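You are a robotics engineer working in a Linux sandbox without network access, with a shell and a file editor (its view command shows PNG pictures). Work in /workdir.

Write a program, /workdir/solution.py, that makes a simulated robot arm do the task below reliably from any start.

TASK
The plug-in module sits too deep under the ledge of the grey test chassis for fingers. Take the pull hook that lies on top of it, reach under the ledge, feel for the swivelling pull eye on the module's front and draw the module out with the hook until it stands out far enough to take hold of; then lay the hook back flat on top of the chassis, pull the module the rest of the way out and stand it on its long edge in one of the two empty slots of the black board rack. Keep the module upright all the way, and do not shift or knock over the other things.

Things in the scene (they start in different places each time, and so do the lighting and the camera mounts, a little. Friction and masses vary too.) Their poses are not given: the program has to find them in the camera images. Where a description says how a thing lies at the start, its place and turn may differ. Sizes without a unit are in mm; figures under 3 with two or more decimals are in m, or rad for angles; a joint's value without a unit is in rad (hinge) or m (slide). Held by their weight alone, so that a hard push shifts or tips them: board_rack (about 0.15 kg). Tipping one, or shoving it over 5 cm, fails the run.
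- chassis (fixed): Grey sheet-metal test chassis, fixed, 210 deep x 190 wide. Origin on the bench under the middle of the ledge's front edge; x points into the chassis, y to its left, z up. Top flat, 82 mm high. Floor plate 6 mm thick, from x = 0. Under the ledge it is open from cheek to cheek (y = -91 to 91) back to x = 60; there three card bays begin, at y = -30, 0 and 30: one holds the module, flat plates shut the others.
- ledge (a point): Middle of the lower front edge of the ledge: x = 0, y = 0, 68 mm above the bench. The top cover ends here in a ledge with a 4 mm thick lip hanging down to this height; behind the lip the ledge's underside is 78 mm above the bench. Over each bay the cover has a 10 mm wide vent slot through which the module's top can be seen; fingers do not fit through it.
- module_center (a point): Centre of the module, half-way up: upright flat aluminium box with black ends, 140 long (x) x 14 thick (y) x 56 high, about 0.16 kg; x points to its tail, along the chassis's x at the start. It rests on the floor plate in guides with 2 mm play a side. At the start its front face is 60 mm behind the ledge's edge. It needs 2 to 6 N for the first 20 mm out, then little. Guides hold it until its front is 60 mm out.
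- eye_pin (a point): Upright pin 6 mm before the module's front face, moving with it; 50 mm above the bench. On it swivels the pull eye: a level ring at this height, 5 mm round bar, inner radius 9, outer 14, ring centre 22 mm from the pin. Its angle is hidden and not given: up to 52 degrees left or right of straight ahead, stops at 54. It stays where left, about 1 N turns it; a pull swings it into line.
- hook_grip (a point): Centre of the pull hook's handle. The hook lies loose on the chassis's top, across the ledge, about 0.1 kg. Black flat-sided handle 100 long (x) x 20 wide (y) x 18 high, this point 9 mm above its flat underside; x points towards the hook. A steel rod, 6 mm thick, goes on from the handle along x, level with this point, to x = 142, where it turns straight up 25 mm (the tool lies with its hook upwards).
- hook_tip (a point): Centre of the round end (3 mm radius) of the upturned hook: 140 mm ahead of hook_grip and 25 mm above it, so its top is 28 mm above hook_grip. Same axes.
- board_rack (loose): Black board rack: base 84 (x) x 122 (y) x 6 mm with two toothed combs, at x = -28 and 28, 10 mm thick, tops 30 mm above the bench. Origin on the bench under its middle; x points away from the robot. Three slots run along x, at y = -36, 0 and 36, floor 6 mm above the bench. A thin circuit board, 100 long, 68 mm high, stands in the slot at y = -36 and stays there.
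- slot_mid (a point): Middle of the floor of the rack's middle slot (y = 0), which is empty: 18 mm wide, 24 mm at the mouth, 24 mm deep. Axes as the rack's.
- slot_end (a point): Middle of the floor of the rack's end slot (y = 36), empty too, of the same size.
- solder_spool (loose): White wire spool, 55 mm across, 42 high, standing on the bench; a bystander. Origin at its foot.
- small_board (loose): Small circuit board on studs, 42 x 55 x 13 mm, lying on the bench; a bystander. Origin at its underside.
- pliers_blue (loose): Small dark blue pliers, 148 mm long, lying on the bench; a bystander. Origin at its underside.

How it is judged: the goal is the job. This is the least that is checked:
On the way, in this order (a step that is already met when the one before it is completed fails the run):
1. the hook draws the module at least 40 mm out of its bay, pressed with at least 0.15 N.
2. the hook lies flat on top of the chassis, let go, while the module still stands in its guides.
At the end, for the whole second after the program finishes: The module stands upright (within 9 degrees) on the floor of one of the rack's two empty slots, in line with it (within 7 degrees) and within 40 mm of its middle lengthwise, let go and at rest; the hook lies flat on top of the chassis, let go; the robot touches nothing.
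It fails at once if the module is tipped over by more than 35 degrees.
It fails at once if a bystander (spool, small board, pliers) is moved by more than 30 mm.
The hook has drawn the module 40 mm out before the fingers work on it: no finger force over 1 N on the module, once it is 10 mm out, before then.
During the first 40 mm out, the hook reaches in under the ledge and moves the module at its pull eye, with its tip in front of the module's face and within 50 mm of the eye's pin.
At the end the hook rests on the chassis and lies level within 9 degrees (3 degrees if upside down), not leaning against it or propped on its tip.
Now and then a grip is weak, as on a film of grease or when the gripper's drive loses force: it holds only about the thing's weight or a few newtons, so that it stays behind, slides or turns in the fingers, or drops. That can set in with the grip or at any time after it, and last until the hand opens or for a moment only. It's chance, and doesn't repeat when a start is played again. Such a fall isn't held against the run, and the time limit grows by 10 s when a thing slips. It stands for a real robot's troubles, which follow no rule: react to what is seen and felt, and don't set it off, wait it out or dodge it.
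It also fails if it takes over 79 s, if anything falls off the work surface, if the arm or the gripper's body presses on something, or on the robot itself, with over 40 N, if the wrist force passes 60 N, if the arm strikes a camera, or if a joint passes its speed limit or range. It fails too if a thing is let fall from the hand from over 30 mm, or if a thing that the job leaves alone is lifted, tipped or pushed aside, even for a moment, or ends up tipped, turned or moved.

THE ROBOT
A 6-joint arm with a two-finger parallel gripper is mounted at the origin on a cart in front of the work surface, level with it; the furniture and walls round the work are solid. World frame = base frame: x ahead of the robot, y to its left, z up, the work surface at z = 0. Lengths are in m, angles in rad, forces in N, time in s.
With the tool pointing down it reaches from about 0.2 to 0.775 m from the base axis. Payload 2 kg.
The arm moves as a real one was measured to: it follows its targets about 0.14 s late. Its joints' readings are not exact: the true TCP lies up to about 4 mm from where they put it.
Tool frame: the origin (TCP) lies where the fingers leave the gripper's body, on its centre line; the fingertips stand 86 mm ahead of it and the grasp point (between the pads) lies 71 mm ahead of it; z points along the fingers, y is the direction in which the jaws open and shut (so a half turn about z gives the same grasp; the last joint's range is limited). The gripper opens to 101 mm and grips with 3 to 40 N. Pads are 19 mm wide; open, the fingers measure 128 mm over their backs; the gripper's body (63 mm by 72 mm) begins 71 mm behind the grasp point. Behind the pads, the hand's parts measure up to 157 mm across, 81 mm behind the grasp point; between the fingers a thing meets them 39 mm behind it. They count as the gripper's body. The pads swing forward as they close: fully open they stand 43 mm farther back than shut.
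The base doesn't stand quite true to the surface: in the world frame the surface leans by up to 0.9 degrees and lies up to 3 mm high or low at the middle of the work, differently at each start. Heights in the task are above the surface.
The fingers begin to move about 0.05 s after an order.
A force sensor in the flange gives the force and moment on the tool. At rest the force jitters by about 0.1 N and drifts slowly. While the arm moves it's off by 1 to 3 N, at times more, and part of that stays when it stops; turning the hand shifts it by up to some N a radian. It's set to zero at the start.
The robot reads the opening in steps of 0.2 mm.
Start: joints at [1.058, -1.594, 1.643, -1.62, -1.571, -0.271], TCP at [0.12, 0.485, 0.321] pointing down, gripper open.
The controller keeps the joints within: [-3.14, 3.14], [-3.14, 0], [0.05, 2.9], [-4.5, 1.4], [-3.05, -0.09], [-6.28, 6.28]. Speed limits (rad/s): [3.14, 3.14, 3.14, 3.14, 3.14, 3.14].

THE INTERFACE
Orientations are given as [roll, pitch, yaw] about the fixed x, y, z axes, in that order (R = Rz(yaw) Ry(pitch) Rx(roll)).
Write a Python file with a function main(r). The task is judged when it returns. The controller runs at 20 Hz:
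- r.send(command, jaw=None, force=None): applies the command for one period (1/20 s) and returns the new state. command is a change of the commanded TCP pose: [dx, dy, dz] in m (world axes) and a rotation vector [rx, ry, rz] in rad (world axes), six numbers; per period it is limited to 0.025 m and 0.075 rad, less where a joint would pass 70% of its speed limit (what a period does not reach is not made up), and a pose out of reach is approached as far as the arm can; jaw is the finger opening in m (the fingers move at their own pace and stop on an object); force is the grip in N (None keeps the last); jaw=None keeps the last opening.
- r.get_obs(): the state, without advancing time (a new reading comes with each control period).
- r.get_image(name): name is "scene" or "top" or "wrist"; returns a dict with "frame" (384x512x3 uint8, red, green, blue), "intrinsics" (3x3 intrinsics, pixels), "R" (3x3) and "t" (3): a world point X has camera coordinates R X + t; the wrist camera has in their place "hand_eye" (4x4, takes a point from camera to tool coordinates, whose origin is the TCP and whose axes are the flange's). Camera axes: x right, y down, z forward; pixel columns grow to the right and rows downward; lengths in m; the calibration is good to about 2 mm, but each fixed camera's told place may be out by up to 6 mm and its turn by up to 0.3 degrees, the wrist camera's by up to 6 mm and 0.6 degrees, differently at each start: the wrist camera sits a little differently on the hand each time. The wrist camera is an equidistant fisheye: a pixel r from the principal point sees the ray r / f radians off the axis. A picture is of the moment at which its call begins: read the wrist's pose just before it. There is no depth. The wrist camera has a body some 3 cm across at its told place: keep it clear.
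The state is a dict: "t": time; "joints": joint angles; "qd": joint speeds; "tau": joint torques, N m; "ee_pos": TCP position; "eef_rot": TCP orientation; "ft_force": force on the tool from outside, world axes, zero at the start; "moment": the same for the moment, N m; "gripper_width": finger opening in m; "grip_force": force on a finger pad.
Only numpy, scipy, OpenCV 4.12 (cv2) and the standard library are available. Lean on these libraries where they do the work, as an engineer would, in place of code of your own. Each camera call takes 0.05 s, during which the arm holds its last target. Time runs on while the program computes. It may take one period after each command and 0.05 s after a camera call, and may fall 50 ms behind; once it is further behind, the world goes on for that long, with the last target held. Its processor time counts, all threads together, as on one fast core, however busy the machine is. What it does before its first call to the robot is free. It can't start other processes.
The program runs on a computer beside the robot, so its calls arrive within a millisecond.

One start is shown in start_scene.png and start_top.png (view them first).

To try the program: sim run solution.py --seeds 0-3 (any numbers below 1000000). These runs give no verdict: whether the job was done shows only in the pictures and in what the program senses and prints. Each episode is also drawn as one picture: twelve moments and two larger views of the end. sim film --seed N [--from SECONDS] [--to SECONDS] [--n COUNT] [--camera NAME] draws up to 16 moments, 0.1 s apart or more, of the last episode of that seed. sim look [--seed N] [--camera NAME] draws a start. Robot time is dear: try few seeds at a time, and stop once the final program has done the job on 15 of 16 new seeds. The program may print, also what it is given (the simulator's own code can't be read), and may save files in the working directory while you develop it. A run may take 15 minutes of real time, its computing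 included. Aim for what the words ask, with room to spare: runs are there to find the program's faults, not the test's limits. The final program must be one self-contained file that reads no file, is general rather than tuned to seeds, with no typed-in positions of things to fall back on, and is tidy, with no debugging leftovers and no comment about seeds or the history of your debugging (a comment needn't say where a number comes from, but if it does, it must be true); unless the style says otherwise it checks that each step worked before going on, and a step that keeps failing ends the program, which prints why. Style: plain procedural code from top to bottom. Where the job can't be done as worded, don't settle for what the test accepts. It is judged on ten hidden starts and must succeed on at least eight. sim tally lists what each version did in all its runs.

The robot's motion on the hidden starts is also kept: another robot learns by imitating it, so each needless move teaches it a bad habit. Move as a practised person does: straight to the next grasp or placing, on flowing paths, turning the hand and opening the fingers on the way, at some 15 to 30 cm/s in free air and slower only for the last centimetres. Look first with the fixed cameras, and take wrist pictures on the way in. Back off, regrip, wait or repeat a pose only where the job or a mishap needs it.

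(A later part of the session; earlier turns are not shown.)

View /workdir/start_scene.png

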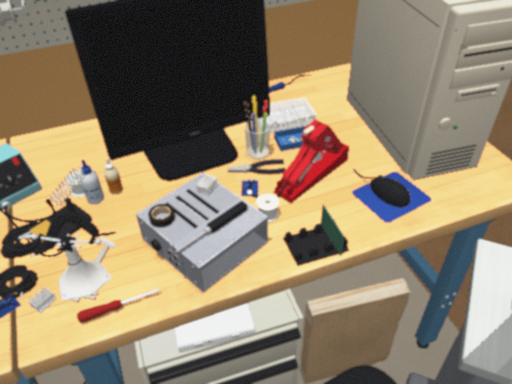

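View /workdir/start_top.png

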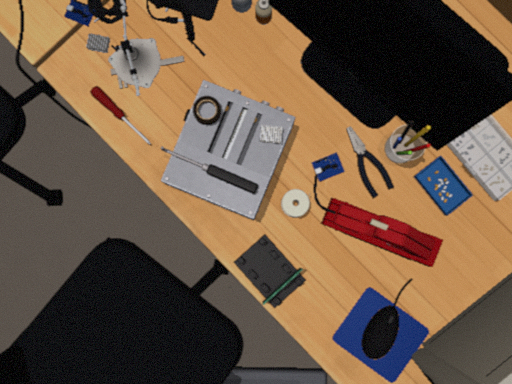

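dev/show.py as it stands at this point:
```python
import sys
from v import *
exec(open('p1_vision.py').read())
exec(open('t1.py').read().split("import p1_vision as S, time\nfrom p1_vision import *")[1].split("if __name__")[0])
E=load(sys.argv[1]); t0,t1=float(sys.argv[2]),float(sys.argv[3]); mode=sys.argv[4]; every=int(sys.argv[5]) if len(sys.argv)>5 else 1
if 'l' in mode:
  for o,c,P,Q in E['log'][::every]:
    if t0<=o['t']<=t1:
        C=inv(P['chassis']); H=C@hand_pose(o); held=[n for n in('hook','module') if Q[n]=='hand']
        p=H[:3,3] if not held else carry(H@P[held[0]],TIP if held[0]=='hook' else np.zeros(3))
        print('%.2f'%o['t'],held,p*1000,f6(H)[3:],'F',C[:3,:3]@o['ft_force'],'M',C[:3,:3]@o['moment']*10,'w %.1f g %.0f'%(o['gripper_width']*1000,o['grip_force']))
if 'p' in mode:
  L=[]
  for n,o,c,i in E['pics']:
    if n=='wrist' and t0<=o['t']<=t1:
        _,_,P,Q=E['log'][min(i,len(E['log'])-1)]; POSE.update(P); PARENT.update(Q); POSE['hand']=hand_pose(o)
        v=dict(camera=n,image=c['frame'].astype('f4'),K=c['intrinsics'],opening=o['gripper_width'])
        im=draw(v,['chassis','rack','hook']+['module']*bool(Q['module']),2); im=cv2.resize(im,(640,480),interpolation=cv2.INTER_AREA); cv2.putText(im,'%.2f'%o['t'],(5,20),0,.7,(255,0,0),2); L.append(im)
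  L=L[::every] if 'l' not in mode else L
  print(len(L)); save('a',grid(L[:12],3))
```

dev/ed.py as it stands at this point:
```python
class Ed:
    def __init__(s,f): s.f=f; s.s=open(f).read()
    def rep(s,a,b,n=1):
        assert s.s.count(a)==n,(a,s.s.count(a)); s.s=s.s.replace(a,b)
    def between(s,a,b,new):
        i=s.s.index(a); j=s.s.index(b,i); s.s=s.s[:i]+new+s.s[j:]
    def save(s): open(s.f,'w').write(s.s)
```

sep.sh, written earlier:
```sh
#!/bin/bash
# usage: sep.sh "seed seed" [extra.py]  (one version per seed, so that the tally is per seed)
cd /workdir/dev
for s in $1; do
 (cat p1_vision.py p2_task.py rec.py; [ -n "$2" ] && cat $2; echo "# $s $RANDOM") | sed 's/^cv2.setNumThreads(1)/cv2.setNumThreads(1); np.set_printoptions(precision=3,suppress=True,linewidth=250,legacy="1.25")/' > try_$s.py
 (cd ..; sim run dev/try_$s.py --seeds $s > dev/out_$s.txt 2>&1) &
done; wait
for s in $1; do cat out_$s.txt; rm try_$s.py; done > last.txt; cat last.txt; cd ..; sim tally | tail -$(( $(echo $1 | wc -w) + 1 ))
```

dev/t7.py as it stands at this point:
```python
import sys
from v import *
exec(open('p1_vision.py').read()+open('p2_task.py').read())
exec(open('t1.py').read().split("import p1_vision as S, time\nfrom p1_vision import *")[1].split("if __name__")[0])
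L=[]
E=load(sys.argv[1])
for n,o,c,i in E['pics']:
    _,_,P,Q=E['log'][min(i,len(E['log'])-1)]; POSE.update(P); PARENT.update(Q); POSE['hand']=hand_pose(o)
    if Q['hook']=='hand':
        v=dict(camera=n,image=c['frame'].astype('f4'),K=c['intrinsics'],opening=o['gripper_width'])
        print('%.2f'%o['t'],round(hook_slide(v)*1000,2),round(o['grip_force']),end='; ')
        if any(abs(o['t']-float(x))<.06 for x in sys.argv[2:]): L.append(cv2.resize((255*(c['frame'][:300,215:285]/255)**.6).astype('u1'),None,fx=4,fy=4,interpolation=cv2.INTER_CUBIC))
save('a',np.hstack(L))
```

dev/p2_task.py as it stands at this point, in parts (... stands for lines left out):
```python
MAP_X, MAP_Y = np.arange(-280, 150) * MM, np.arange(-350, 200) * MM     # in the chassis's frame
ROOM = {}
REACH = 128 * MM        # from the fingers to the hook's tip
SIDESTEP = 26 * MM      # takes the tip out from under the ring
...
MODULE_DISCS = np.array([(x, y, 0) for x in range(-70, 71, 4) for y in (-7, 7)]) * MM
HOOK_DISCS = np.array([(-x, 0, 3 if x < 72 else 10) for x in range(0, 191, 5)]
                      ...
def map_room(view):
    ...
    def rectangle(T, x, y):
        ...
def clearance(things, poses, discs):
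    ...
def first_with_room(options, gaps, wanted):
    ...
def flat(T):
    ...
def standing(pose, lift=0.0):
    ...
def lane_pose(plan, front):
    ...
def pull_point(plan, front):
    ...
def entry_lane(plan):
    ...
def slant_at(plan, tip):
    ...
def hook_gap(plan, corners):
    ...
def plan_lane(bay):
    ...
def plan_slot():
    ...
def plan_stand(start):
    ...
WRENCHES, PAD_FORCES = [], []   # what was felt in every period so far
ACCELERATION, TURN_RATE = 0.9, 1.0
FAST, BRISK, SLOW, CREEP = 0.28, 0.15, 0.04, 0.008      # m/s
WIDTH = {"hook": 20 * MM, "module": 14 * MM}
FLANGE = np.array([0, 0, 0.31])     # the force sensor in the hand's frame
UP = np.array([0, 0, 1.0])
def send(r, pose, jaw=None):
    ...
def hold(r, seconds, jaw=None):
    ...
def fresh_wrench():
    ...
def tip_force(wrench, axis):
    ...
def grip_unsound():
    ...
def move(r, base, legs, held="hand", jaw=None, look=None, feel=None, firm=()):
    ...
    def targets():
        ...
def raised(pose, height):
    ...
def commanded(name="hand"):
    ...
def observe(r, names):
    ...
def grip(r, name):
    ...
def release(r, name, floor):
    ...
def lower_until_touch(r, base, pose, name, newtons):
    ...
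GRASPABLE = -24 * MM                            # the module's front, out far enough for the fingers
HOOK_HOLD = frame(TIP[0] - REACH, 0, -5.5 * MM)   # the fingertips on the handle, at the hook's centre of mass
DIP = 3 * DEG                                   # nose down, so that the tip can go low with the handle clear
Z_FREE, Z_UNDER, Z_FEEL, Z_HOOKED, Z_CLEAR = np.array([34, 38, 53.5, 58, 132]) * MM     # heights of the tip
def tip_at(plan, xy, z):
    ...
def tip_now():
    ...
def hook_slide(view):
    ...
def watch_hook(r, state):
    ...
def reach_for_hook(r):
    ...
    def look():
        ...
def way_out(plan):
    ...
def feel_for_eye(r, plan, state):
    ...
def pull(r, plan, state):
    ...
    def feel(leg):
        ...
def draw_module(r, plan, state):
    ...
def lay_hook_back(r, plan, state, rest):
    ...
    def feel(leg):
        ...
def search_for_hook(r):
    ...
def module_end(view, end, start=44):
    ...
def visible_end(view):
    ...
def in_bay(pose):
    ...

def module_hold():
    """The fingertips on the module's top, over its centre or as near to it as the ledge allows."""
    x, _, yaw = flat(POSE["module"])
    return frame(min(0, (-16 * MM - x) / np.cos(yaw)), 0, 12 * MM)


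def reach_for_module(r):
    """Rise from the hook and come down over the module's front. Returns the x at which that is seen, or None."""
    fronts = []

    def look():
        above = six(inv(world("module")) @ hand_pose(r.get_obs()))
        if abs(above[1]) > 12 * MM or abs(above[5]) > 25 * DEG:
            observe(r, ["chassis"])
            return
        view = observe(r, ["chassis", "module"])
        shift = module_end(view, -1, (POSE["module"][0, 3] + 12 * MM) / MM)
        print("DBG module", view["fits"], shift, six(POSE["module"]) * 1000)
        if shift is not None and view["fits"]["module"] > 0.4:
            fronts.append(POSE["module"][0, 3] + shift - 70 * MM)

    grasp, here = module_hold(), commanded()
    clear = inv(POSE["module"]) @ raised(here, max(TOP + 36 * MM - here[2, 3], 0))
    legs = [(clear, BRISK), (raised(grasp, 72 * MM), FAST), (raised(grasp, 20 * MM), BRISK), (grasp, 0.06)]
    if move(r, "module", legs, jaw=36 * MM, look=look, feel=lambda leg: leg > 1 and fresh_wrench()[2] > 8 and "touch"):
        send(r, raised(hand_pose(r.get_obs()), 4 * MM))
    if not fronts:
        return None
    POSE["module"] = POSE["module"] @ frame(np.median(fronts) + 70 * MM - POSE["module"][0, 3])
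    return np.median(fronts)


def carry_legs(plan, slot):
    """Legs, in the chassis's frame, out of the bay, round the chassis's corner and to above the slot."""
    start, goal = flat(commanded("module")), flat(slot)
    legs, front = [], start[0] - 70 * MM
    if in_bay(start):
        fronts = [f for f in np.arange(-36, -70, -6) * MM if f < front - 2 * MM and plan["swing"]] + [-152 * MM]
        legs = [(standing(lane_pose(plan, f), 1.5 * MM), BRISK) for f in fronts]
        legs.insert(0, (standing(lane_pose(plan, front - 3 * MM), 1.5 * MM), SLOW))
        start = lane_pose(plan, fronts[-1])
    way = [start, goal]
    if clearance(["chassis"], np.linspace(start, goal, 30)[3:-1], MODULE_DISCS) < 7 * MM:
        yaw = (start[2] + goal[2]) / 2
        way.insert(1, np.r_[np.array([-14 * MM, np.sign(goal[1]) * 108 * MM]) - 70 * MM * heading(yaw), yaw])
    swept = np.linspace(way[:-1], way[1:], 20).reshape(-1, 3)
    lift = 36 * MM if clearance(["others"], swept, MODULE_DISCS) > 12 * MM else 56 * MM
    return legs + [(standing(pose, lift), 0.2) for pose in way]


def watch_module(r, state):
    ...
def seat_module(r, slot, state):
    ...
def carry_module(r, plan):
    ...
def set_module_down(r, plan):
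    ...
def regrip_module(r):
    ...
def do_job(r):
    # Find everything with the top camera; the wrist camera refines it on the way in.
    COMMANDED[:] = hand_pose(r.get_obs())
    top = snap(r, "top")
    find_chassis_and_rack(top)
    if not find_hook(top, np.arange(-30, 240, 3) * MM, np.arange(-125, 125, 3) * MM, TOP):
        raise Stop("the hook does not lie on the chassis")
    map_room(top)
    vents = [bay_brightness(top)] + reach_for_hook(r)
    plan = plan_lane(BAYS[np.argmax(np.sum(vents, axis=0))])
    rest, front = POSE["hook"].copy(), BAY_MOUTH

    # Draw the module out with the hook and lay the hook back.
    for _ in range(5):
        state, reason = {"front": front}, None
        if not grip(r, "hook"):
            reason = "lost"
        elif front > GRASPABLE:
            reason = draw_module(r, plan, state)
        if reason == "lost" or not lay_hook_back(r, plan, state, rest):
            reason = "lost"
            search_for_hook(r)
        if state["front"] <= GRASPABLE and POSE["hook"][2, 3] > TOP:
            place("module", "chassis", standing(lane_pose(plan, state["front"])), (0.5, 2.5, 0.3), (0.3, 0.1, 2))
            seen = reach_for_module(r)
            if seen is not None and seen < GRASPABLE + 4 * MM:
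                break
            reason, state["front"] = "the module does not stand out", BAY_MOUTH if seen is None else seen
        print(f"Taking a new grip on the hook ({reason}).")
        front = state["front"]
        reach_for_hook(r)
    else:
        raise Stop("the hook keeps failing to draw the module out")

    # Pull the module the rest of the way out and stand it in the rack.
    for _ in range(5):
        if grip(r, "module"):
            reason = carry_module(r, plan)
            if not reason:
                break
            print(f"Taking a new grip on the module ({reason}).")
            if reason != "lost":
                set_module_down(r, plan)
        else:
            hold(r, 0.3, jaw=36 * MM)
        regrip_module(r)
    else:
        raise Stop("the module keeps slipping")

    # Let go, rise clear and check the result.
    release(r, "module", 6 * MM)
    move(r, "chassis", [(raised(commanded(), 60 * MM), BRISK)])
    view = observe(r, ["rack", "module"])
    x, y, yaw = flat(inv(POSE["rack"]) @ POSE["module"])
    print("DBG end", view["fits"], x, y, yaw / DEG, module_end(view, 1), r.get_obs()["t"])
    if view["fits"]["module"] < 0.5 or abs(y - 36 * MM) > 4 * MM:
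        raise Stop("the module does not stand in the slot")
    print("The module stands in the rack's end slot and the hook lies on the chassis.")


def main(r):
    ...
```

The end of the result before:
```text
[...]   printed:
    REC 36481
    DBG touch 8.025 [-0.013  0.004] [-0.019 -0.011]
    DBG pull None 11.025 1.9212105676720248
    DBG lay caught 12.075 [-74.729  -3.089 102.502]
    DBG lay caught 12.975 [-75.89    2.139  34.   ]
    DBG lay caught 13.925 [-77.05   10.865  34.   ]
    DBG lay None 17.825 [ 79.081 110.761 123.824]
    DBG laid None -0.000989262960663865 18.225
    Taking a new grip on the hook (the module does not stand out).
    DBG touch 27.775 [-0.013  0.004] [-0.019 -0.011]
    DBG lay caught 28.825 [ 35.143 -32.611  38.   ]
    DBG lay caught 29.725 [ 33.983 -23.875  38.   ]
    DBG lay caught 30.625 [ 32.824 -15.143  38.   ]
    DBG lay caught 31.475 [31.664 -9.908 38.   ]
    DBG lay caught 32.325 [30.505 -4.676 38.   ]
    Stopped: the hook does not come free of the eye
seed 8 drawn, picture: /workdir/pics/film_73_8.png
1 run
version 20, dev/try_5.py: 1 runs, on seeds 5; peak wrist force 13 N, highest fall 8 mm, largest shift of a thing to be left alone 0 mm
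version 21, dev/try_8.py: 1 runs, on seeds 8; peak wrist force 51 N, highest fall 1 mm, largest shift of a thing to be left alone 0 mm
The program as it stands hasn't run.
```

```bash
cd /workdir/dev && python3 show.py 36481 11.9 15 l 2 | cut -c1-170; python3 show.py 36481 19.5 29 l 3 | cut -c1-170; python3 show.py 36481 19 29 p 2; grep "DBG module" out_8.txt
```

View /workdir/pics/a.png

```text
12.03 ['hook'] [-75.96  -4.79  61.97] [-0.02 -3.5   0.  ] F [-2.95  8.74 -2.88] M [-2.05  0.5  -2.16] w 18.3 g 36
12.12 ['hook'] [-77.2   -4.05  85.89] [-0.04 -3.38  0.13] F [-5.61  9.63 -4.48] M [-2.19  7.87 -1.96] w 18.3 g 36
12.22 ['hook'] [-75.82  -3.33 100.84] [-0.   -3.52  0.32] F [-2.68  9.2  -3.58] M [-3.57  4.38 -2.82] w 18.3 g 35
12.32 ['hook'] [-75.79  -3.17  97.69] [-0.   -3.24  0.34] F [-4.59  9.73 -0.6 ] M [-1.96  2.45 -1.87] w 18.3 g 36
12.43 ['hook'] [-75.75  -3.11  85.24] [-0.   -2.74  0.28] F [-4.54  9.51 -0.84] M [-1.58  2.53 -1.86] w 18.3 g 36
12.53 ['hook'] [-75.7   -3.15  69.85] [-0.01 -2.17  0.19] F [-4.06  9.09 -0.94] M [-2.26  0.69 -1.97] w 18.3 g 36
12.62 ['hook'] [-75.8   -3.09  54.12] [-0.   -1.58  0.1 ] F [-3.62 10.22 -1.38] M [ 0.21  0.29 -1.05] w 18.3 g 36
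12.72 ['hook'] [-76.05  -3.19  42.98] [-0.02 -1.15  0.03] F [-3.78  9.26 -0.09] M [ 0.   -0.55 -0.95] w 18.3 g 36
12.82 ['hook'] [-75.64  -3.12  39.36] [-0.   -1.1   0.01] F [-4.08  9.74  3.32] M [-0.07 -3.03 -1.2 ] w 18.3 g 36
12.93 ['hook'] [-75.57  -2.91  37.11] [ 0.01 -1.08  0.01] F [-4.16  9.66  2.37] M [-1.12 -3.42 -1.36] w 18.3 g 36
13.03 ['hook'] [-76.74  -1.22  40.89] [-0.01 -1.07 -0.02] F [-2.77  8.25  1.51] M [-2.59 -4.39 -2.02] w 18.3 g 36
13.12 ['hook'] [-76.73   1.11  40.21] [-0.   -1.04 -0.01] F [-3.23  9.41  1.81] M [-1.28 -5.45 -1.64] w 18.3 g 36
13.22 ['hook'] [-76.7    1.91  39.92] [ 0.   -0.84  0.  ] F [-2.88  9.3   1.59] M [-1.04 -6.32 -1.45] w 18.3 g 36
13.32 ['hook'] [-76.62   2.17  39.59] [ 0.02 -0.32  0.  ] F [-2.83 10.24  2.66] M [ 1.42 -7.65 -0.52] w 18.3 g 36
13.43 ['hook'] [-76.63   2.25  39.1 ] [0.02 0.4  0.01] F [-3.73 10.12  2.34] M [ 2.01 -4.92 -0.15] w 18.3 g 36
13.53 ['hook'] [-76.71   2.34  38.66] [0.03 1.   0.01] F [-3.97  9.73  2.62] M [ 4.2  -1.34  0.43] w 18.3 g 36
13.62 ['hook'] [-77.08   2.46  38.2 ] [0.04 1.35 0.02] F [-6.81 11.75  3.33] M [6.59 6.49 1.36] w 18.3 g 36
13.72 ['hook'] [-77.13   2.53  37.86] [0.04 1.45 0.03] F [-7.65 11.98  2.76] M [7.18 7.1  1.34] w 18.3 g 36
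13.82 ['hook'] [-77.29   2.79  36.45] [0.05 1.49 0.04] F [-8.22 13.04  3.26] M [ 9.34 10.53  2.26] w 18.3 g 36
13.93 ['hook'] [-77.26   4.39  34.85] [0.01 1.5  0.01] F [-6.52  9.76  3.33] M [-0.44  4.12 -0.97] w 18.3 g 36
14.03 ['hook'] [-78.18   8.35  39.95] [-0.    1.48 -0.  ] F [-4.53 10.43  1.97] M [ 1.02  0.85 -0.66] w 18.3 g 36
14.12 ['hook'] [-78.4   10.27  39.46] [0.   1.61 0.01] F [-4.17  9.82 -0.76] M [ 0.83  0.24 -0.86] w 18.3 g 36
14.22 ['hook'] [-78.31  10.66  39.18] [-0.01  1.97  0.  ] F [-3.51  9.5  -1.21] M [ 0.09 -0.75 -1.07] w 18.3 g 36
14.32 ['hook'] [-78.3   10.82  38.76] [-0.01  2.62  0.01] F [-2.94  9.81 -0.53] M [ 0.07 -0.96 -1.06] w 18.3 g 36
14.43 ['hook'] [-78.21  10.83  38.36] [-0.   3.3  0. ] F [-2.64  9.04 -1.09] M [ 0.04 -1.53 -1.03] w 18.3 g 36
14.53 ['hook'] [-78.18  10.84  38.09] [-0.    3.75 -0.  ] F [-3.01  9.94 -1.02] M [ 0.05 -1.63 -1.1 ] w 18.3 g 36
14.62 ['hook'] [-78.23  10.82  38.05] [-0.    3.93 -0.  ] F [-2.85  9.91 -1.46] M [ 0.01 -1.71 -1.05] w 18.3 g 36
14.72 ['hook'] [-78.43  10.76  40.41] [-0.02  4.02 -0.  ] F [-2.74  9.25 -2.75] M [-0.02 -1.84 -0.94] w 18.3 g 36
14.82 ['hook'] [-78.53  10.72  50.86] [-0.03  4.07 -0.  ] F [-3.96 10.98 -2.97] M [-0.05 -1.78 -1.07] w 18.3 g 36
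14.93 ['hook'] [-78.18  10.86  71.35] [-0.02  4.06  0.  ] F [-3.51  9.11 -1.17] M [ 0.02 -1.54 -0.91] w 18.3 g 36
19.52 [] [  9.84 -24.15 118.08] [-0.08  0.31 30.16] F [-2.64  6.19  0.26] M [ 0.27 -0.64 -0.97] w 35.9 g 0
19.68 [] [  1.73 -25.99 118.01] [-0.06  0.2  20.73] F [-4.19  8.36  1.23] M [ 0.19 -0.09 -0.98] w 35.9 g 0
19.88 [] [ -7.21 -28.34 117.86] [-0.02  0.1  10.13] F [-3.95  8.84  0.59] M [ 0.09 -0.19 -1.08] w 35.9 g 0
20.07 [] [-14.65 -30.91 108.88] [0.06 0.02 1.38] F [-4.   10.11  1.5 ] M [-0.01  0.57 -1.14] w 35.9 g 0
20.23 [] [-15.46 -31.25  90.69] [ 0.07 -0.04 -0.18] F [-3.51 10.23 -0.5 ] M [ 0.04 -0.17 -0.9 ] w 35.9 g 0
20.43 [] [-16.13 -31.61  66.01] [ 0.06  0.03 -0.52] F [-4.17  9.92  0.37] M [ 0.05 -0.1  -1.  ] w 35.9 g 0
20.57 [] [-15.28 -30.72  57.23] [ 0.15 -0.17 -0.45] F [-28.3    7.64  62.34] M [ 4.23 79.38  3.92] w 36.3 g 32
20.73 [] [-15.98 -31.44  61.65] [ 0.06 -0.01 -0.49] F [-3.48  9.49 -0.91] M [ 0.03 -0.18 -0.94] w 42.0 g 0
20.88 [] [-16.06 -31.47  76.23] [ 0.05  0.04 -0.5 ] F [-3.15  9.86 -0.77] M [ 0.11 -0.15 -0.89] w 42.0 g 0
21.02 [] [-15.87 -31.43  97.62] [ 0.06  0.01 -0.5 ] F [-4.03 10.05  0.03] M [-0.01 -0.18 -1.03] w 42.0 g 0
21.18 [] [-15.77 -31.4  119.87] [ 0.06 -0.   -0.44] F [-2.96  9.17 -0.26] M [ 0.13 -0.   -0.9 ] w 42.0 g 0
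21.32 [] [-14.18 -30.98 138.4 ] [ 0.05 -0.04  1.41] F [-4.07  9.85  1.03] M [ 0.04  0.17 -1.08] w 42.0 g 0
21.52 [] [ -8.17 -29.5  148.25] [ 0.02 -0.02  8.56] F [-4.56  8.3  -0.43] M [-0.17  0.11 -1.16] w 42.0 g 0
21.68 [] [ -1.34 -26.64 151.47] [ 0.01 -0.03 16.97] F [-4.27  7.96  0.44] M [ 0.13 -0.06 -0.92] w 42.0 g 0
21.88 [] [  7.09 -24.   155.09] [-0.01 -0.03 27.08] F [-5.47  6.4   0.32] M [ 0.08  0.24 -0.9 ] w 42.0 g 0
22.07 [] [ 17.22 -21.56 158.81] [-0.01 -0.05 38.87] F [-3.82  4.64 -0.99] M [ 0.03 -0.19 -0.9 ] w 42.0 g 0
22.23 [] [ 24.28 -19.91 161.31] [ 0.02 -0.04 47.31] F [-4.71  3.21 -0.39] M [-0.01  0.01 -0.85] w 42.0 g 0
22.43 [] [ 33.66 -17.63 164.94] [ 0.04 -0.03 58.28] F [-3.78  3.08 -0.15] M [-0.06  0.39 -0.8 ] w 42.0 g 0
22.57 [] [ 41.56 -16.   167.06] [ 0.04 -0.05 67.35] F [-1.38  1.8   0.45] M [ 0.12 -0.42 -0.39] w 42.0 g 0
22.77 [] [ 47.17 -14.73 158.62] [ 0.05 -0.06 73.86] F [-1.44  0.31  1.53] M [ 0.11 -0.33 -0.36] w 42.0 g 0
22.93 [] [ 48.07 -14.58 136.73] [ 0.07 -0.06 74.83] F [-1.43  1.59 -0.01] M [-0.03 -0.15 -0.28] w 42.0 g 0
23.12 [] [ 48.2  -14.42 110.6 ] [ 0.09 -0.06 74.98] F [-1.16  1.46  0.48] M [ 0.06 -0.12 -0.33] w 42.0 g 0
23.27 [] [ 47.87 -14.52  96.79] [ 0.13 -0.06 74.97] F [-1.36  1.28  0.15] M [ 0.12 -0.23 -0.44] w 42.0 g 0
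23.43 [] [ 47.94 -14.52  89.81] [ 0.1  -0.08 74.96] F [-1.49  1.08  0.44] M [-0.03 -0.1  -0.16] w 42.0 g 0
23.57 [] [ 47.89 -14.53  85.88] [ 0.11 -0.08 74.95] F [-1.07  0.84  0.3 ] M [ 0.11 -0.16 -0.32] w 42.0 g 0
23.73 [] [ 47.94 -14.54  85.24] [ 0.1  -0.09 74.95] F [-1.27  0.92  0.01] M [-0.03 -0.16 -0.37] w 24.3 g 0
23.88 [] [ 48.11 -14.48  85.52] [ 0.06 -0.11 74.95] F [-1.74  0.96  3.45] M [-0.48  1.59 -0.22] w 18.3 g 37
24.02 ['hook'] [ 81.16 108.97 116.03] [ 0.1  -0.09 74.95] F [-1.2   0.85 -1.15] M [-0.07  0.05 -0.23] w 18.3 g 36
24.23 ['hook'] [ 80.94 108.75 122.05] [ 0.13 -0.06 74.74] F [-0.87  1.1  -2.08] M [-0.06 -1.09 -0.17] w 18.3 g 36
24.38 ['hook'] [ 80.02 107.83 129.37] [ 0.08  0.04 71.64] F [-1.47  1.51 -1.17] M [-0.04 -1.28 -0.35] w 18.3 g 36
24.57 ['hook'] [ 75.99 103.82 131.7 ] [ 0.06  0.37 63.42] F [-1.41  2.26 -2.41] M [-0.03 -1.34 -0.37] w 18.3 g 36
24.77 ['hook'] [ 67.64  94.26 132.09] [ 0.04  0.82 51.69] F [-4.32  2.32 -0.94] M [ 0.62 -0.02 -0.65] w 18.3 g 36
24.93 ['hook'] [ 60.28  83.99 132.  ] [ 0.02  1.16 43.19] F [-3.66  4.05 -0.89] M [ 0.25 -0.56 -0.93] w 18.3 g 36
25.12 ['hook'] [ 47.27  68.32 132.12] [ 0.01  1.6  32.22] F [-2.59  5.44 -1.8 ] M [ 0.2  -2.11 -0.92] w 18.3 g 36
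25.27 ['hook'] [ 32.94  52.56 132.03] [ 0.01  2.01 22.77] F [-2.74  7.94  0.33] M [ 0.55 -0.47 -1.04] w 18.3 g 36
25.48 ['hook'] [ 13.32  33.35 131.97] [ 0.01  2.46 12.2 ] F [-3.37  9.21 -1.7 ] M [ 0.11 -1.57 -0.89] w 18.3 g 36
25.62 ['hook'] [ -4.81  18.14 128.07] [0.02 2.78 4.15] F [-3.65  9.82 -0.13] M [ 0.26  0.38 -1.18] w 18.3 g 36
25.82 ['hook'] [-13.6   11.03 110.77] [0.01 2.91 0.46] F [-2.74  8.59  1.  ] M [ 0.02 -0.72 -1.01] w 18.3 g 36
26.02 ['hook'] [-15.02   9.88  79.5 ] [-0.03  3.04  0.03] F [-3.02  9.53 -0.81] M [-0.14 -0.55 -0.91] w 18.3 g 36
26.18 ['hook'] [-12.56   9.94  61.54] [-0.01  3.02  0.01] F [-4.37  9.89 -1.18] M [ 0.04 -0.15 -1.03] w 18.3 g 36
26.38 ['hook'] [ 1.33  9.9  53.78] [-0.01  3.03 -0.  ] F [-4.22  9.56 -1.01] M [ 0.13 -0.04 -0.98] w 18.3 g 36
26.52 ['hook'] [17.66 10.   53.53] [-0.01  3.    0.  ] F [-4.04 10.36 -0.36] M [ 0.09 -1.45 -0.91] w 18.3 g 36
26.73 ['hook'] [34.43  9.82 52.86] [-0.03  3.1  -0.01] F [-7.63  9.79  0.69] M [-1.55  9.81 -1.72] w 18.3 g 38
26.88 ['hook'] [41.61  9.5  53.25] [-0.01  3.02 -0.01] F [-5.73 10.3   0.64] M [-0.43  4.24 -1.38] w 18.3 g 37
27.02 ['hook'] [42.53  5.92 53.37] [-0.    2.99  0.  ] F [-4.66 10.12 -0.4 ] M [ 0.6  -0.49 -0.95] w 18.3 g 36
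27.18 ['hook'] [42.33  0.23 53.39] [-0.    2.99  0.  ] F [-3.4  10.58 -0.65] M [ 0.28 -1.12 -1.12] w 18.3 g 36
27.32 ['hook'] [42.01 -5.71 53.38] [-0.  3. -0.] F [-3.35 11.2  -0.86] M [ 0.21 -1.08 -1.12] w 18.3 g 36
27.48 ['hook'] [ 41.66 -11.7   53.38] [-0.  3.  0.] F [-3.35 10.42 -0.22] M [-0.05 -1.23 -1.04] w 18.3 g 36
27.62 ['hook'] [ 41.32 -17.69  53.39] [-0.  3. -0.] F [-3.27 10.07 -0.65] M [ 0.14 -1.23 -1.02] w 18.3 g 36
27.77 ['hook'] [ 41.03 -23.02  53.41] [0.01 3.   0.01] F [-4.21 11.6  -0.49] M [ 4.53 -0.14  0.77] w 18.3 g 36
27.93 ['hook'] [ 40.95 -25.56  52.93] [0.04 2.99 0.02] F [-4.26 12.55  0.95] M [9.15 0.23 2.27] w 18.3 g 36
28.12 ['hook'] [ 41.19 -25.74  46.21] [0.06 2.96 0.04] F [-3.9  12.68  0.4 ] M [11.49 -1.28  3.1 ] w 18.3 g 36
28.32 ['hook'] [ 39.19 -29.69  38.68] [0.13 2.99 0.1 ] F [-2.25 18.75 -0.32] M [29.7  -4.56  9.49] w 18.3 g 40
28.48 ['hook'] [ 36.49 -35.89  38.61] [0.17 2.98 0.14] F [-1.5  22.25 -1.55] M [40.4  -5.68 13.73] w 18.5 g 52
28.62 ['hook'] [ 35.23 -38.74  40.78] [0.2  2.97 0.16] F [-2.75 23.72 -0.82] M [43.77 -3.32 14.57] w 18.5 g 58
28.77 ['hook'] [ 34.98 -38.41  39.4 ] [0.21 2.97 0.16] F [-4.03 22.37 -0.58] M [41.79 -1.91 14.12] w 18.5 g 58
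28.93 ['hook'] [ 33.65 -33.81  43.7 ] [0.11 3.02 0.1 ] F [-4.34 15.79 -0.39] M [20.61  3.05  6.24] w 18.3 g 46
11
    DBG module {'chassis': 0.7358490566037735, 'module': 0.3617021276595745} -0.030852551919713634 [ 25.952 -31.577  34.018   0.969   0.031  -6.823]
    DBG module {'chassis': 0.75, 'module': 0.15625} -0.02840008428645848 [ 25.969 -31.808  34.012   0.96    0.026 -10.335]
    DBG module {'chassis': 0.7222222222222222, 'module': 0.23404255319148937} -0.022815799115802775 [ 26.062 -31.563  34.018   0.706   0.049  -7.799]
```

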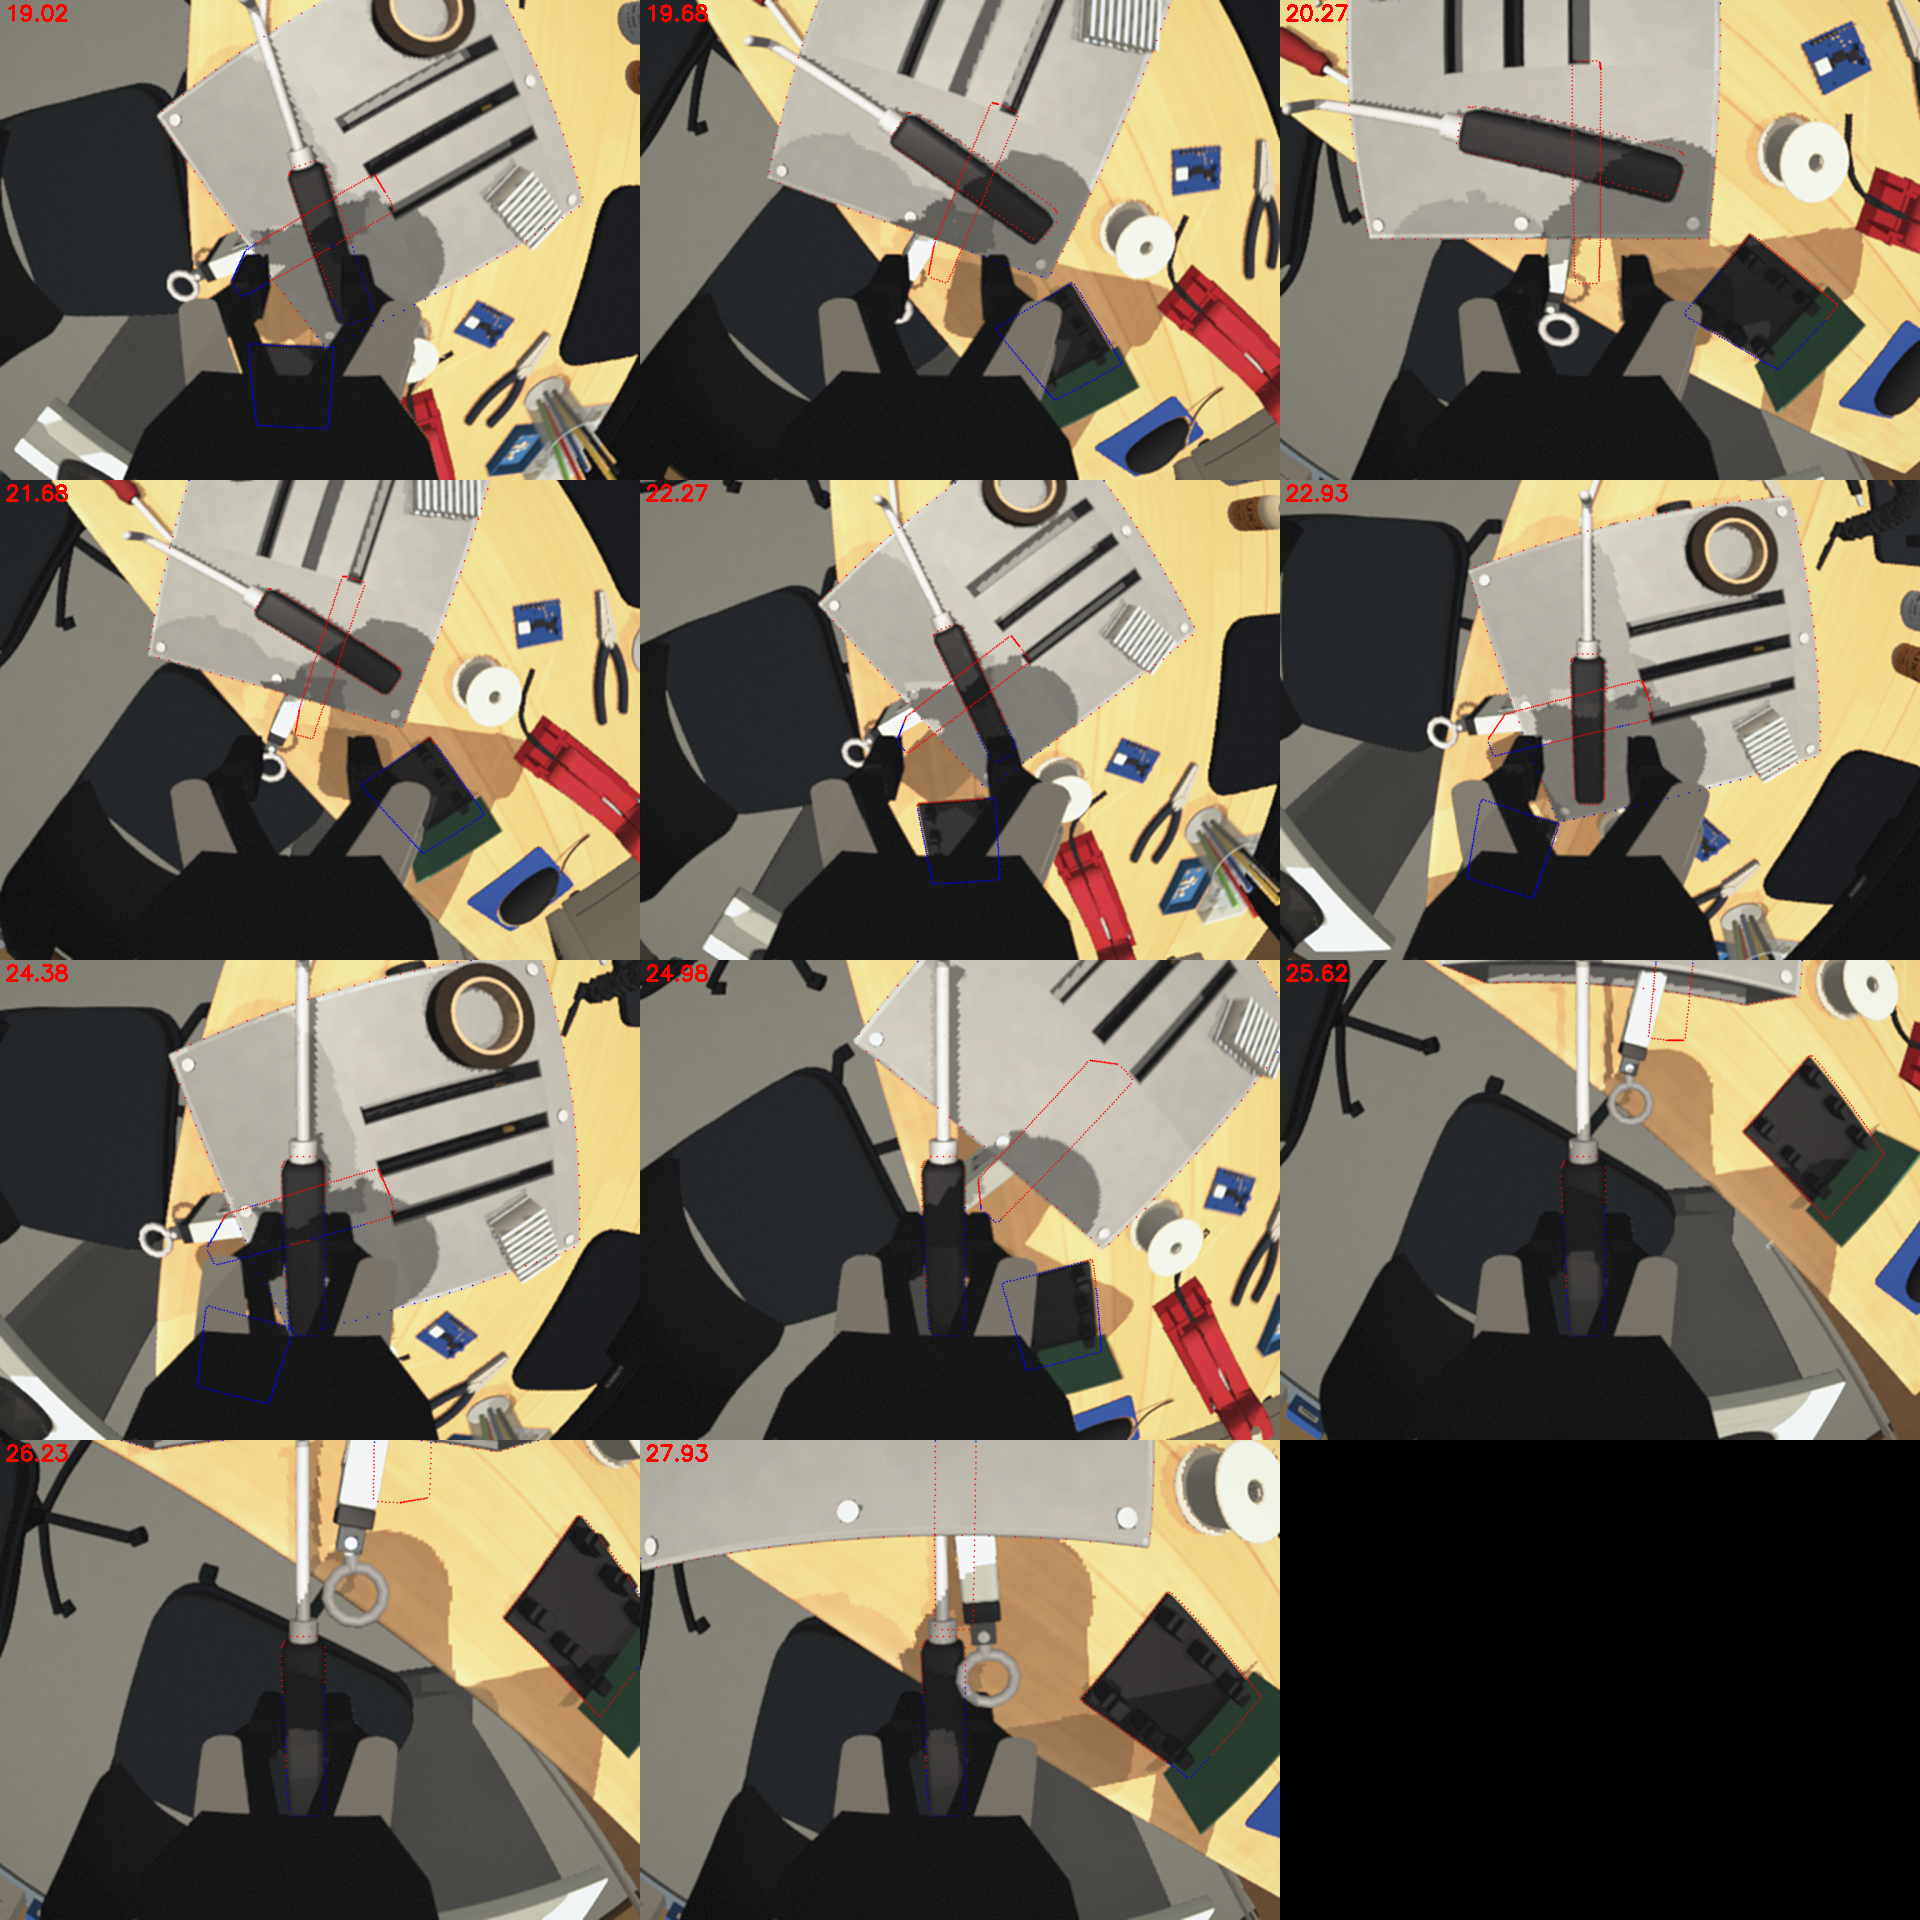

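```bash
cd /workdir/dev && python3 - <<'E'
from ed import Ed
e=Ed('p2_task.py')
e.between('def reach_for_module','def carry_legs','''def reach_for_module(r, plan, front):
    """Rise from the hook and come down over the module's front. Returns the x at which that is seen, or None."""
    fronts = []

    def guess(swing):
        pose = lane_pose({**plan, "swing": swing}, front)
        place("module", "chassis", standing(pose), (0.5, 2.5, 0.3), (0.3, 0.1, 2))

    def look():
        view = observe(r, ["chassis"])
        above = six(inv(world("module")) @ POSE["hand"])
        if abs(above[1]) > 12 * MM or abs(above[5]) > 25 * DEG:
            return
        others = [] if fronts else [3 * DEG, -3 * DEG, 6 * DEG, -6 * DEG, 0.0, plan["swing"]]
        while (share := fit(view, ["module"], 3)["module"]) < 0.6 and others:
            guess(others.pop(0))        # it may have been left anywhere within the play of its guides
        shift = module_end(view, -1, (POSE["module"][0, 3] + 12 * MM) / MM)
        print("DBG module", r.get_obs()["t"], share, others, shift, six(POSE["module"]) * 1000)
        if shift is not None and share >= 0.6:
            fronts.append(POSE["module"][0, 3] + shift - 70 * MM)

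    def feel(leg):
        return (not fronts and commanded()[2, 3] < TOP and "unseen") or (leg > 1 and fresh_wrench()[2] > 8 and "touch")

    guess(plan["swing"])
    grasp, here = module_hold(), commanded()
    clear = inv(POSE["module"]) @ raised(here, max(TOP + 36 * MM - here[2, 3], 0))
    legs = [(clear, BRISK), (raised(grasp, 72 * MM), FAST), (raised(grasp, 20 * MM), BRISK), (grasp, 0.06)]
    reason = move(r, "module", legs, jaw=36 * MM, look=look, feel=feel)
    if reason == "unseen":
        hold(r, 0.15)
        look()
        if not fronts:
            return None
        reason = move(r, "module", legs[2:], look=look, feel=feel)
    if reason == "touch":
        send(r, raised(hand_pose(r.get_obs()), 4 * MM))
    POSE["module"] = POSE["module"] @ frame(np.median(fronts) + 70 * MM - POSE["module"][0, 3])
    return np.median(fronts)


''')
e.rep('''            place("module", "chassis", standing(lane_pose(plan, state["front"])), (0.5, 2.5, 0.3), (0.3, 0.1, 2))
            seen = reach_for_module(r)
''','''            seen = reach_for_module(r, plan, state["front"])
''')
e.rep('(not fronts and commanded()[2, 3] < TOP and "unseen") or (leg > 1 and fresh_wrench()[2] > 8 and "touch")','leg > 1 and ("unseen" if not fronts and commanded()[2, 3] < TOP else fresh_wrench()[2] > 8 and "touch")')
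e.rep('reason = move(r, "module", legs[2:], look=look, feel=feel)','reason = move(r, "module", legs[2:], look=look, feel=lambda leg: feel(leg + 2))')
e.save()
E
grep -h "DBG module" out_12.txt out_48.txt out_49.txt out_58.txt out_9.txt out_2.txt out_5.txt| cut -c1-150;  ./sep.sh "8 2 27 32" w2.py | grep -v "DBG carry\|DBG slide" | cut -c1-200
```

```text
    DBG module {'chassis': 0.8518518518518519, 'module': 1.0} -0.00027052398409939117 [ 44.244   4.105  34.063  -0.332  -0.051 -70.418]
    DBG module {'chassis': 0.9074074074074074, 'module': 1.0} -0.00010537752161931025 [ 44.063   4.261  34.086  -0.439  -0.07  -69.134]
    DBG module {'chassis': 0.8846153846153846, 'module': 1.0} -0.00013757731779219995 [ 43.941   4.364  34.106  -0.518  -0.075 -68.126]
    DBG module {'chassis': 0.8235294117647058, 'module': 1.0} -4.342483593931235e-05 [ 43.866   4.369  34.123  -0.575  -0.068 -68.439]
    DBG module {'chassis': 0.8771929824561403, 'module': 0.5714285714285714} -0.0017536806822758778 [ 44.44    3.989  34.036  -0.052  -0.024 -77.718]
    DBG module {'chassis': 0.8867924528301887, 'module': 0.7391304347826086} -0.001411188562210242 [ 44.123   4.041  34.073   0.552  -0.013 -78.941]
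    DBG module {'chassis': 0.7058823529411765, 'module': 0.7222222222222222} -0.0009050679259698242 [ 43.73    4.252  34.144   0.905   0.026 -77.69 ]
    DBG module {'chassis': 0.9259259259259259, 'module': 1.0} -0.0004800048254901412 [ 44.178 -33.974  34.077  -0.527   0.006  73.138]
    DBG module {'chassis': 0.9245283018867925, 'module': 1.0} -3.285015579942296e-05 [ 43.944 -34.349  34.099  -0.163  -0.045  70.219]
    DBG module {'chassis': 0.8431372549019608, 'module': 1.0} 5.682329857084767e-05 [ 43.858 -34.439  34.108  -0.003  -0.063  69.77 ]
    DBG module {'chassis': 0.9019607843137255, 'module': 0.8333333333333334} -0.0003910345763086198 [ 44.211 -25.923  34.077  -0.117  -0.021 -74.152]
    DBG module {'chassis': 0.9272727272727272, 'module': 0.8571428571428571} -0.00019365270756422604 [ 43.95  -25.806  34.105  -0.062  -0.045 -71.852]
    DBG module {'chassis': 0.8679245283018868, 'module': 1.0} -0.00011605682464126943 [ 43.803 -25.896  34.124   0.799  -0.003 -74.579]
    DBG module {'chassis': 0.75, 'module': 1.0} 0.00023771290738091723 [ 43.73  -25.89   34.141   1.03    0.023 -75.725]
    DBG module {'chassis': 0.9298245614035088, 'module': 1.0} 0.00021351226389586486 [ 26.119   3.12   33.969  -0.382  -0.054 -43.095]
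    DBG module {'chassis': 0.9074074074074074, 'module': 1.0} 0.00015618610672374445 [ 26.117   2.63   33.946  -0.341  -0.09  -51.125]
    DBG module {'chassis': 0.8076923076923077, 'module': 1.0} 0.00016518962748519073 [ 26.047   2.543  33.933  -0.375  -0.129 -52.205]
    DBG module {'chassis': 0.8771929824561403, 'module': 0.0} -0.0165750680063762 [ 26. -30.  34.   0.   0.   0.]
    DBG module {'chassis': 0.8571428571428571, 'module': 0.0} -0.01405983479210785 [ 26. -30.  34.   0.   0.   0.]
    DBG module {'chassis': 0.7735849056603774, 'module': 0.0} -0.008226772180103908 [ 26. -30.  34.   0.   0.   0.]
    DBG module {'chassis': 0.8448275862068966, 'module': 1.0} -0.00016888113052965537 [ 25.617 -26.06   34.058  -3.835  -0.084 -29.802]
    DBG module {'chassis': 0.8181818181818182, 'module': 1.0} 4.722303980469178e-05 [ 25.494 -26.654  34.06   -4.139  -0.12  -38.951]
    DBG module {'chassis': 0.7592592592592593, 'module': 1.0} 5.2555099031899035e-05 [ 25.398 -26.822  34.063  -4.352  -0.143 -41.728]
    DBG module {'chassis': 0.9272727272727272, 'module': 1.0} 0.0005704141860329486 [ 26.443 -28.261  33.921  -2.416  -0.036 -18.071]
    DBG module {'chassis': 0.8703703703703703, 'module': 1.0} 0.00041685499391591206 [ 26.62  -28.808  33.872  -2.881  -0.078 -27.154]
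    DBG module {'chassis': 0.7115384615384616, 'module': 1.0} 0.0002725359680031048 [ 26.671 -28.96   33.835  -3.254  -0.139 -30.176]
seed 8: ran (27.53 s, 0.13 s of it while the program computed)
  peaks (forces smoothed over 0.04 s; joint_speed as a share of its limit): {'wrist_N': 11.03, 'joint_speed': 0.44}
  printed:
    REC 36481
    DBG plan {'bay': -0.03, 'swing': 0.0, 'drawn': -0.044, 'pivot': 0, 'slant': 0.0, 'entry': 1, 'exit': 1} 0.06950714439153671 0.026793768733739853
    DBG touch 7.9833 [-0.013  0.004] [-0.019 -0.011]
    DBG pull None 10.9833 1.9354745611991122
    DBG lay caught 12.0333 [-74.184  -2.736 105.552]
    DBG lay caught 13.0333 [-75.346   5.979  34.   ]
    DBG lay caught 13.9333 [-76.506  11.215  34.   ]
    DBG lay None 18.1833 [ 79.212 110.71  119.143]
    DBG laid None -0.0007223766563748982 18.5833
    DBG module 20.0833 0.88 [0.0, 0.0] -0.002657297395851515 [  26.014  -20.737   33.995   -0.333   -0.01  -154.413]
    DBG module 20.3833 0.7741935483870968 [] -0.0068998282451483844 [  26.015  -21.014   33.991   -0.408   -0.028 -158.566]
    DBG module 20.6833 0.8723404255319149 [] -0.006937027734063676 [  25.965  -21.22    33.942   -1.796   -0.295 -159.066]
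    DBG module 21.0333 0.8536585365853658 [] -0.00683940305425223 [  25.958  -21.454   33.903   -1.993   -0.39  -162.404]
    DBG seat 25.1833 [-0.112 -0.087  1.038 -0.237  0.448  0.068]
    DBG end {'rack': 1.0, 'module': 1.0} -0.00010623411718382533 0.035717620815406026 -0.002821026873890245 0.00021304379154406662 26.1833
    The module stands in the rack's end slot and the hook lies on the chassis.
seed 8 drawn, picture: /workdir/pics/film_76_8.png
1 run
seed 2: ran (40.13 s, 0.12 s of it while the program computed)
  peaks (forces smoothed over 0.04 s; joint_speed as a share of its limit): {'wrist_N': 7.3, 'joint_speed': 0.42}
  printed:
    REC 48863
    DBG plan {'bay': -0.03, 'swing': 0.0, 'drawn': -0.044, 'pivot': 0, 'slant': 0.0, 'entry': 1, 'exit': 1} 0.09350000321865082 0.037000000000000005
    DBG pull None 10.475 0.2750207747690616
    DBG lay None 13.825 [ 44.837  95.872 116.678]
    DBG laid None 0.0003986594365342029 14.225
    DBG module 16.125 0.0 [] -0.016573257195884962 [ 26. -30.  34.   0.   0.   0.]
    DBG module 16.575 0.0 [] -0.01152595569871714 [ 26. -30.  34.   0.   0.   0.]
    Taking a new grip on the hook (the module does not stand out).
    DBG touch 24.275 [-0.013  0.002] [-0.017 -0.014]
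    DBG pull None 27.375 1.8983365711091265
    DBG lay None 30.675 [ 44.905  95.831 116.706]
    DBG laid None 7.717609231026046e-05 31.075
    DBG module 32.925 1.0 [0.05235987755982989, -0.05235987755982989, 0.10471975511965978, -0.10471975511965978, 0.0, 0.0] -0.00010665110118608113 [ 25.658 -26.153  34.05   -3.853  -0.081 -29.245]
    DBG module 33.275 1.0 [] 1.4460723277466059e-05 [ 25.517 -26.683  34.062  -4.314  -0.111 -37.99 ]
    DBG module 33.575 1.0 [] 5.3347217783610294e-05 [ 25.417 -26.842  34.068  -4.554  -0.13  -40.698]
    DBG seat 37.775 [-0.143  0.003  0.225  0.009  0.44  -0.039]
    DBG end {'rack': 1.0, 'module': 0.9925373134328358} -0.0002330514221253327 0.035625899504955594 -0.21937087295196323 3.5273401290361054e-05 38.775
    The module stands in the rack's end slot and the hook lies on the chassis.
seed 2 drawn, picture: /workdir/pics/film_78_2.png
1 run
seed 27: ran (25.85 s, 0.1 s of it while the program computed)
  peaks (forces smoothed over 0.04 s; joint_speed as a share of its limit): {'wrist_N': 8.79, 'joint_speed': 0.42}
  printed:
    REC 4672
    DBG plan {'bay': 0.0, 'swing': -0.10471975511965978, 'drawn': -0.028, 'pivot': 0, 'slant': -0.4363323129985824, 'entry': 1, 'exit': 1} 0.008623293600976467 0.013346189737319946
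    DBG touch 8.7 [-0.012  0.015] [-0.022  0.002]
    DBG pull None 11.4 2.1980423428704197
    DBG lay None 15.4 [ 19.918 104.504 116.539]
    DBG laid None 0.00044556383655172736 15.8
    DBG module 17.9 1.0 [0.05235987755982989, -0.05235987755982989, 0.10471975511965978, -0.10471975511965978, 0.0, -0.10471975511965978] -5.737910124408075e-05 [ 44.566   3.79   34.017  -0.463  -0.05
    DBG module 18.2 1.0 [] -5.3658747089933456e-05 [ 44.437   3.971  34.031  -0.519  -0.073 -71.123]
    DBG module 18.55 1.0 [] 9.341975017358095e-05 [ 44.397   3.975  34.036  -0.573  -0.078 -71.649]
    DBG seat 23.5 [-0.099  0.008  1.57  -0.072  0.393 -0.014]
    DBG end {'rack': 1.0, 'module': 1.0} -8.774629156362013e-05 0.03596959391338875 0.10126101021323747 0.0001165127078703847 24.5
    The module stands in the rack's end slot and the hook lies on the chassis.
seed 27 drawn, picture: /workdir/pics/film_75_27.png
1 run
seed 32: ran (25.82 s, 0.17 s of it while the program computed)
  peaks (forces smoothed over 0.04 s; joint_speed as a share of its limit): {'wrist_N': 13.76, 'joint_speed': 0.41}
  printed:
    REC 30700
    DBG plan {'bay': -0.03, 'swing': -0.08726646259971647, 'drawn': -0.028, 'pivot': 0, 'slant': -0.4363323129985824, 'entry': 1, 'exit': 1} 0.009732500649988651 0.014235915720462799
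    DBG touch 8.5167 [-0.012  0.019] [-0.021  0.006]
    DBG pull None 11.2667 1.7010235973690997
    DBG lay None 15.2667 [  4.731  94.819 116.746]
    DBG laid None 0.00013678530281385548 15.6667
    DBG module 17.8167 1.0 [0.05235987755982989, -0.05235987755982989, 0.10471975511965978, -0.10471975511965978, 0.0, -0.08726646259971647] -0.0007086214384588132 [ 44.182 -25.793  34.074  -0.56   -0
    DBG module 18.1167 1.0 [] -4.798396641196234e-05 [ 43.931 -25.888  34.097  -0.239  -0.084 -69.275]
    DBG module 18.4167 1.0 [] 9.663015463944902e-05 [ 43.859 -25.708  34.105  -0.533  -0.106 -63.216]
    DBG seat 23.4667 [ 0.229  0.044  2.413 -0.019 -0.291  0.054]
    DBG end {'rack': 1.0, 'module': 0.9925373134328358} -4.7359207068317644e-05 0.03612851767935685 0.07445276694975222 0.00017319564125266142 24.4667
    The module stands in the rack's end slot and the hook lies on the chassis.
seed 32 drawn, picture: /workdir/pics/film_77_32.png
1 run
version 22, dev/try_27.py: 1 runs, on seeds 27; peak wrist force 9 N, highest fall 0 mm, largest shift of a thing to be left alone 0 mm
version 23, dev/try_8.py: 1 runs, on seeds 8; peak wrist force 11 N, highest fall 1 mm, largest shift of a thing to be left alone 0 mm
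version 24, dev/try_2.py: 1 runs, on seeds 2; peak wrist force 7 N, highest fall 0 mm, largest shift of a thing to be left alone 0 mm
version 25, dev/try_32.py: 1 runs, on seeds 32; peak wrist force 14 N, highest fall 0 mm, largest shift of a thing to be left alone 0 mm
The program as it stands hasn't run.
```

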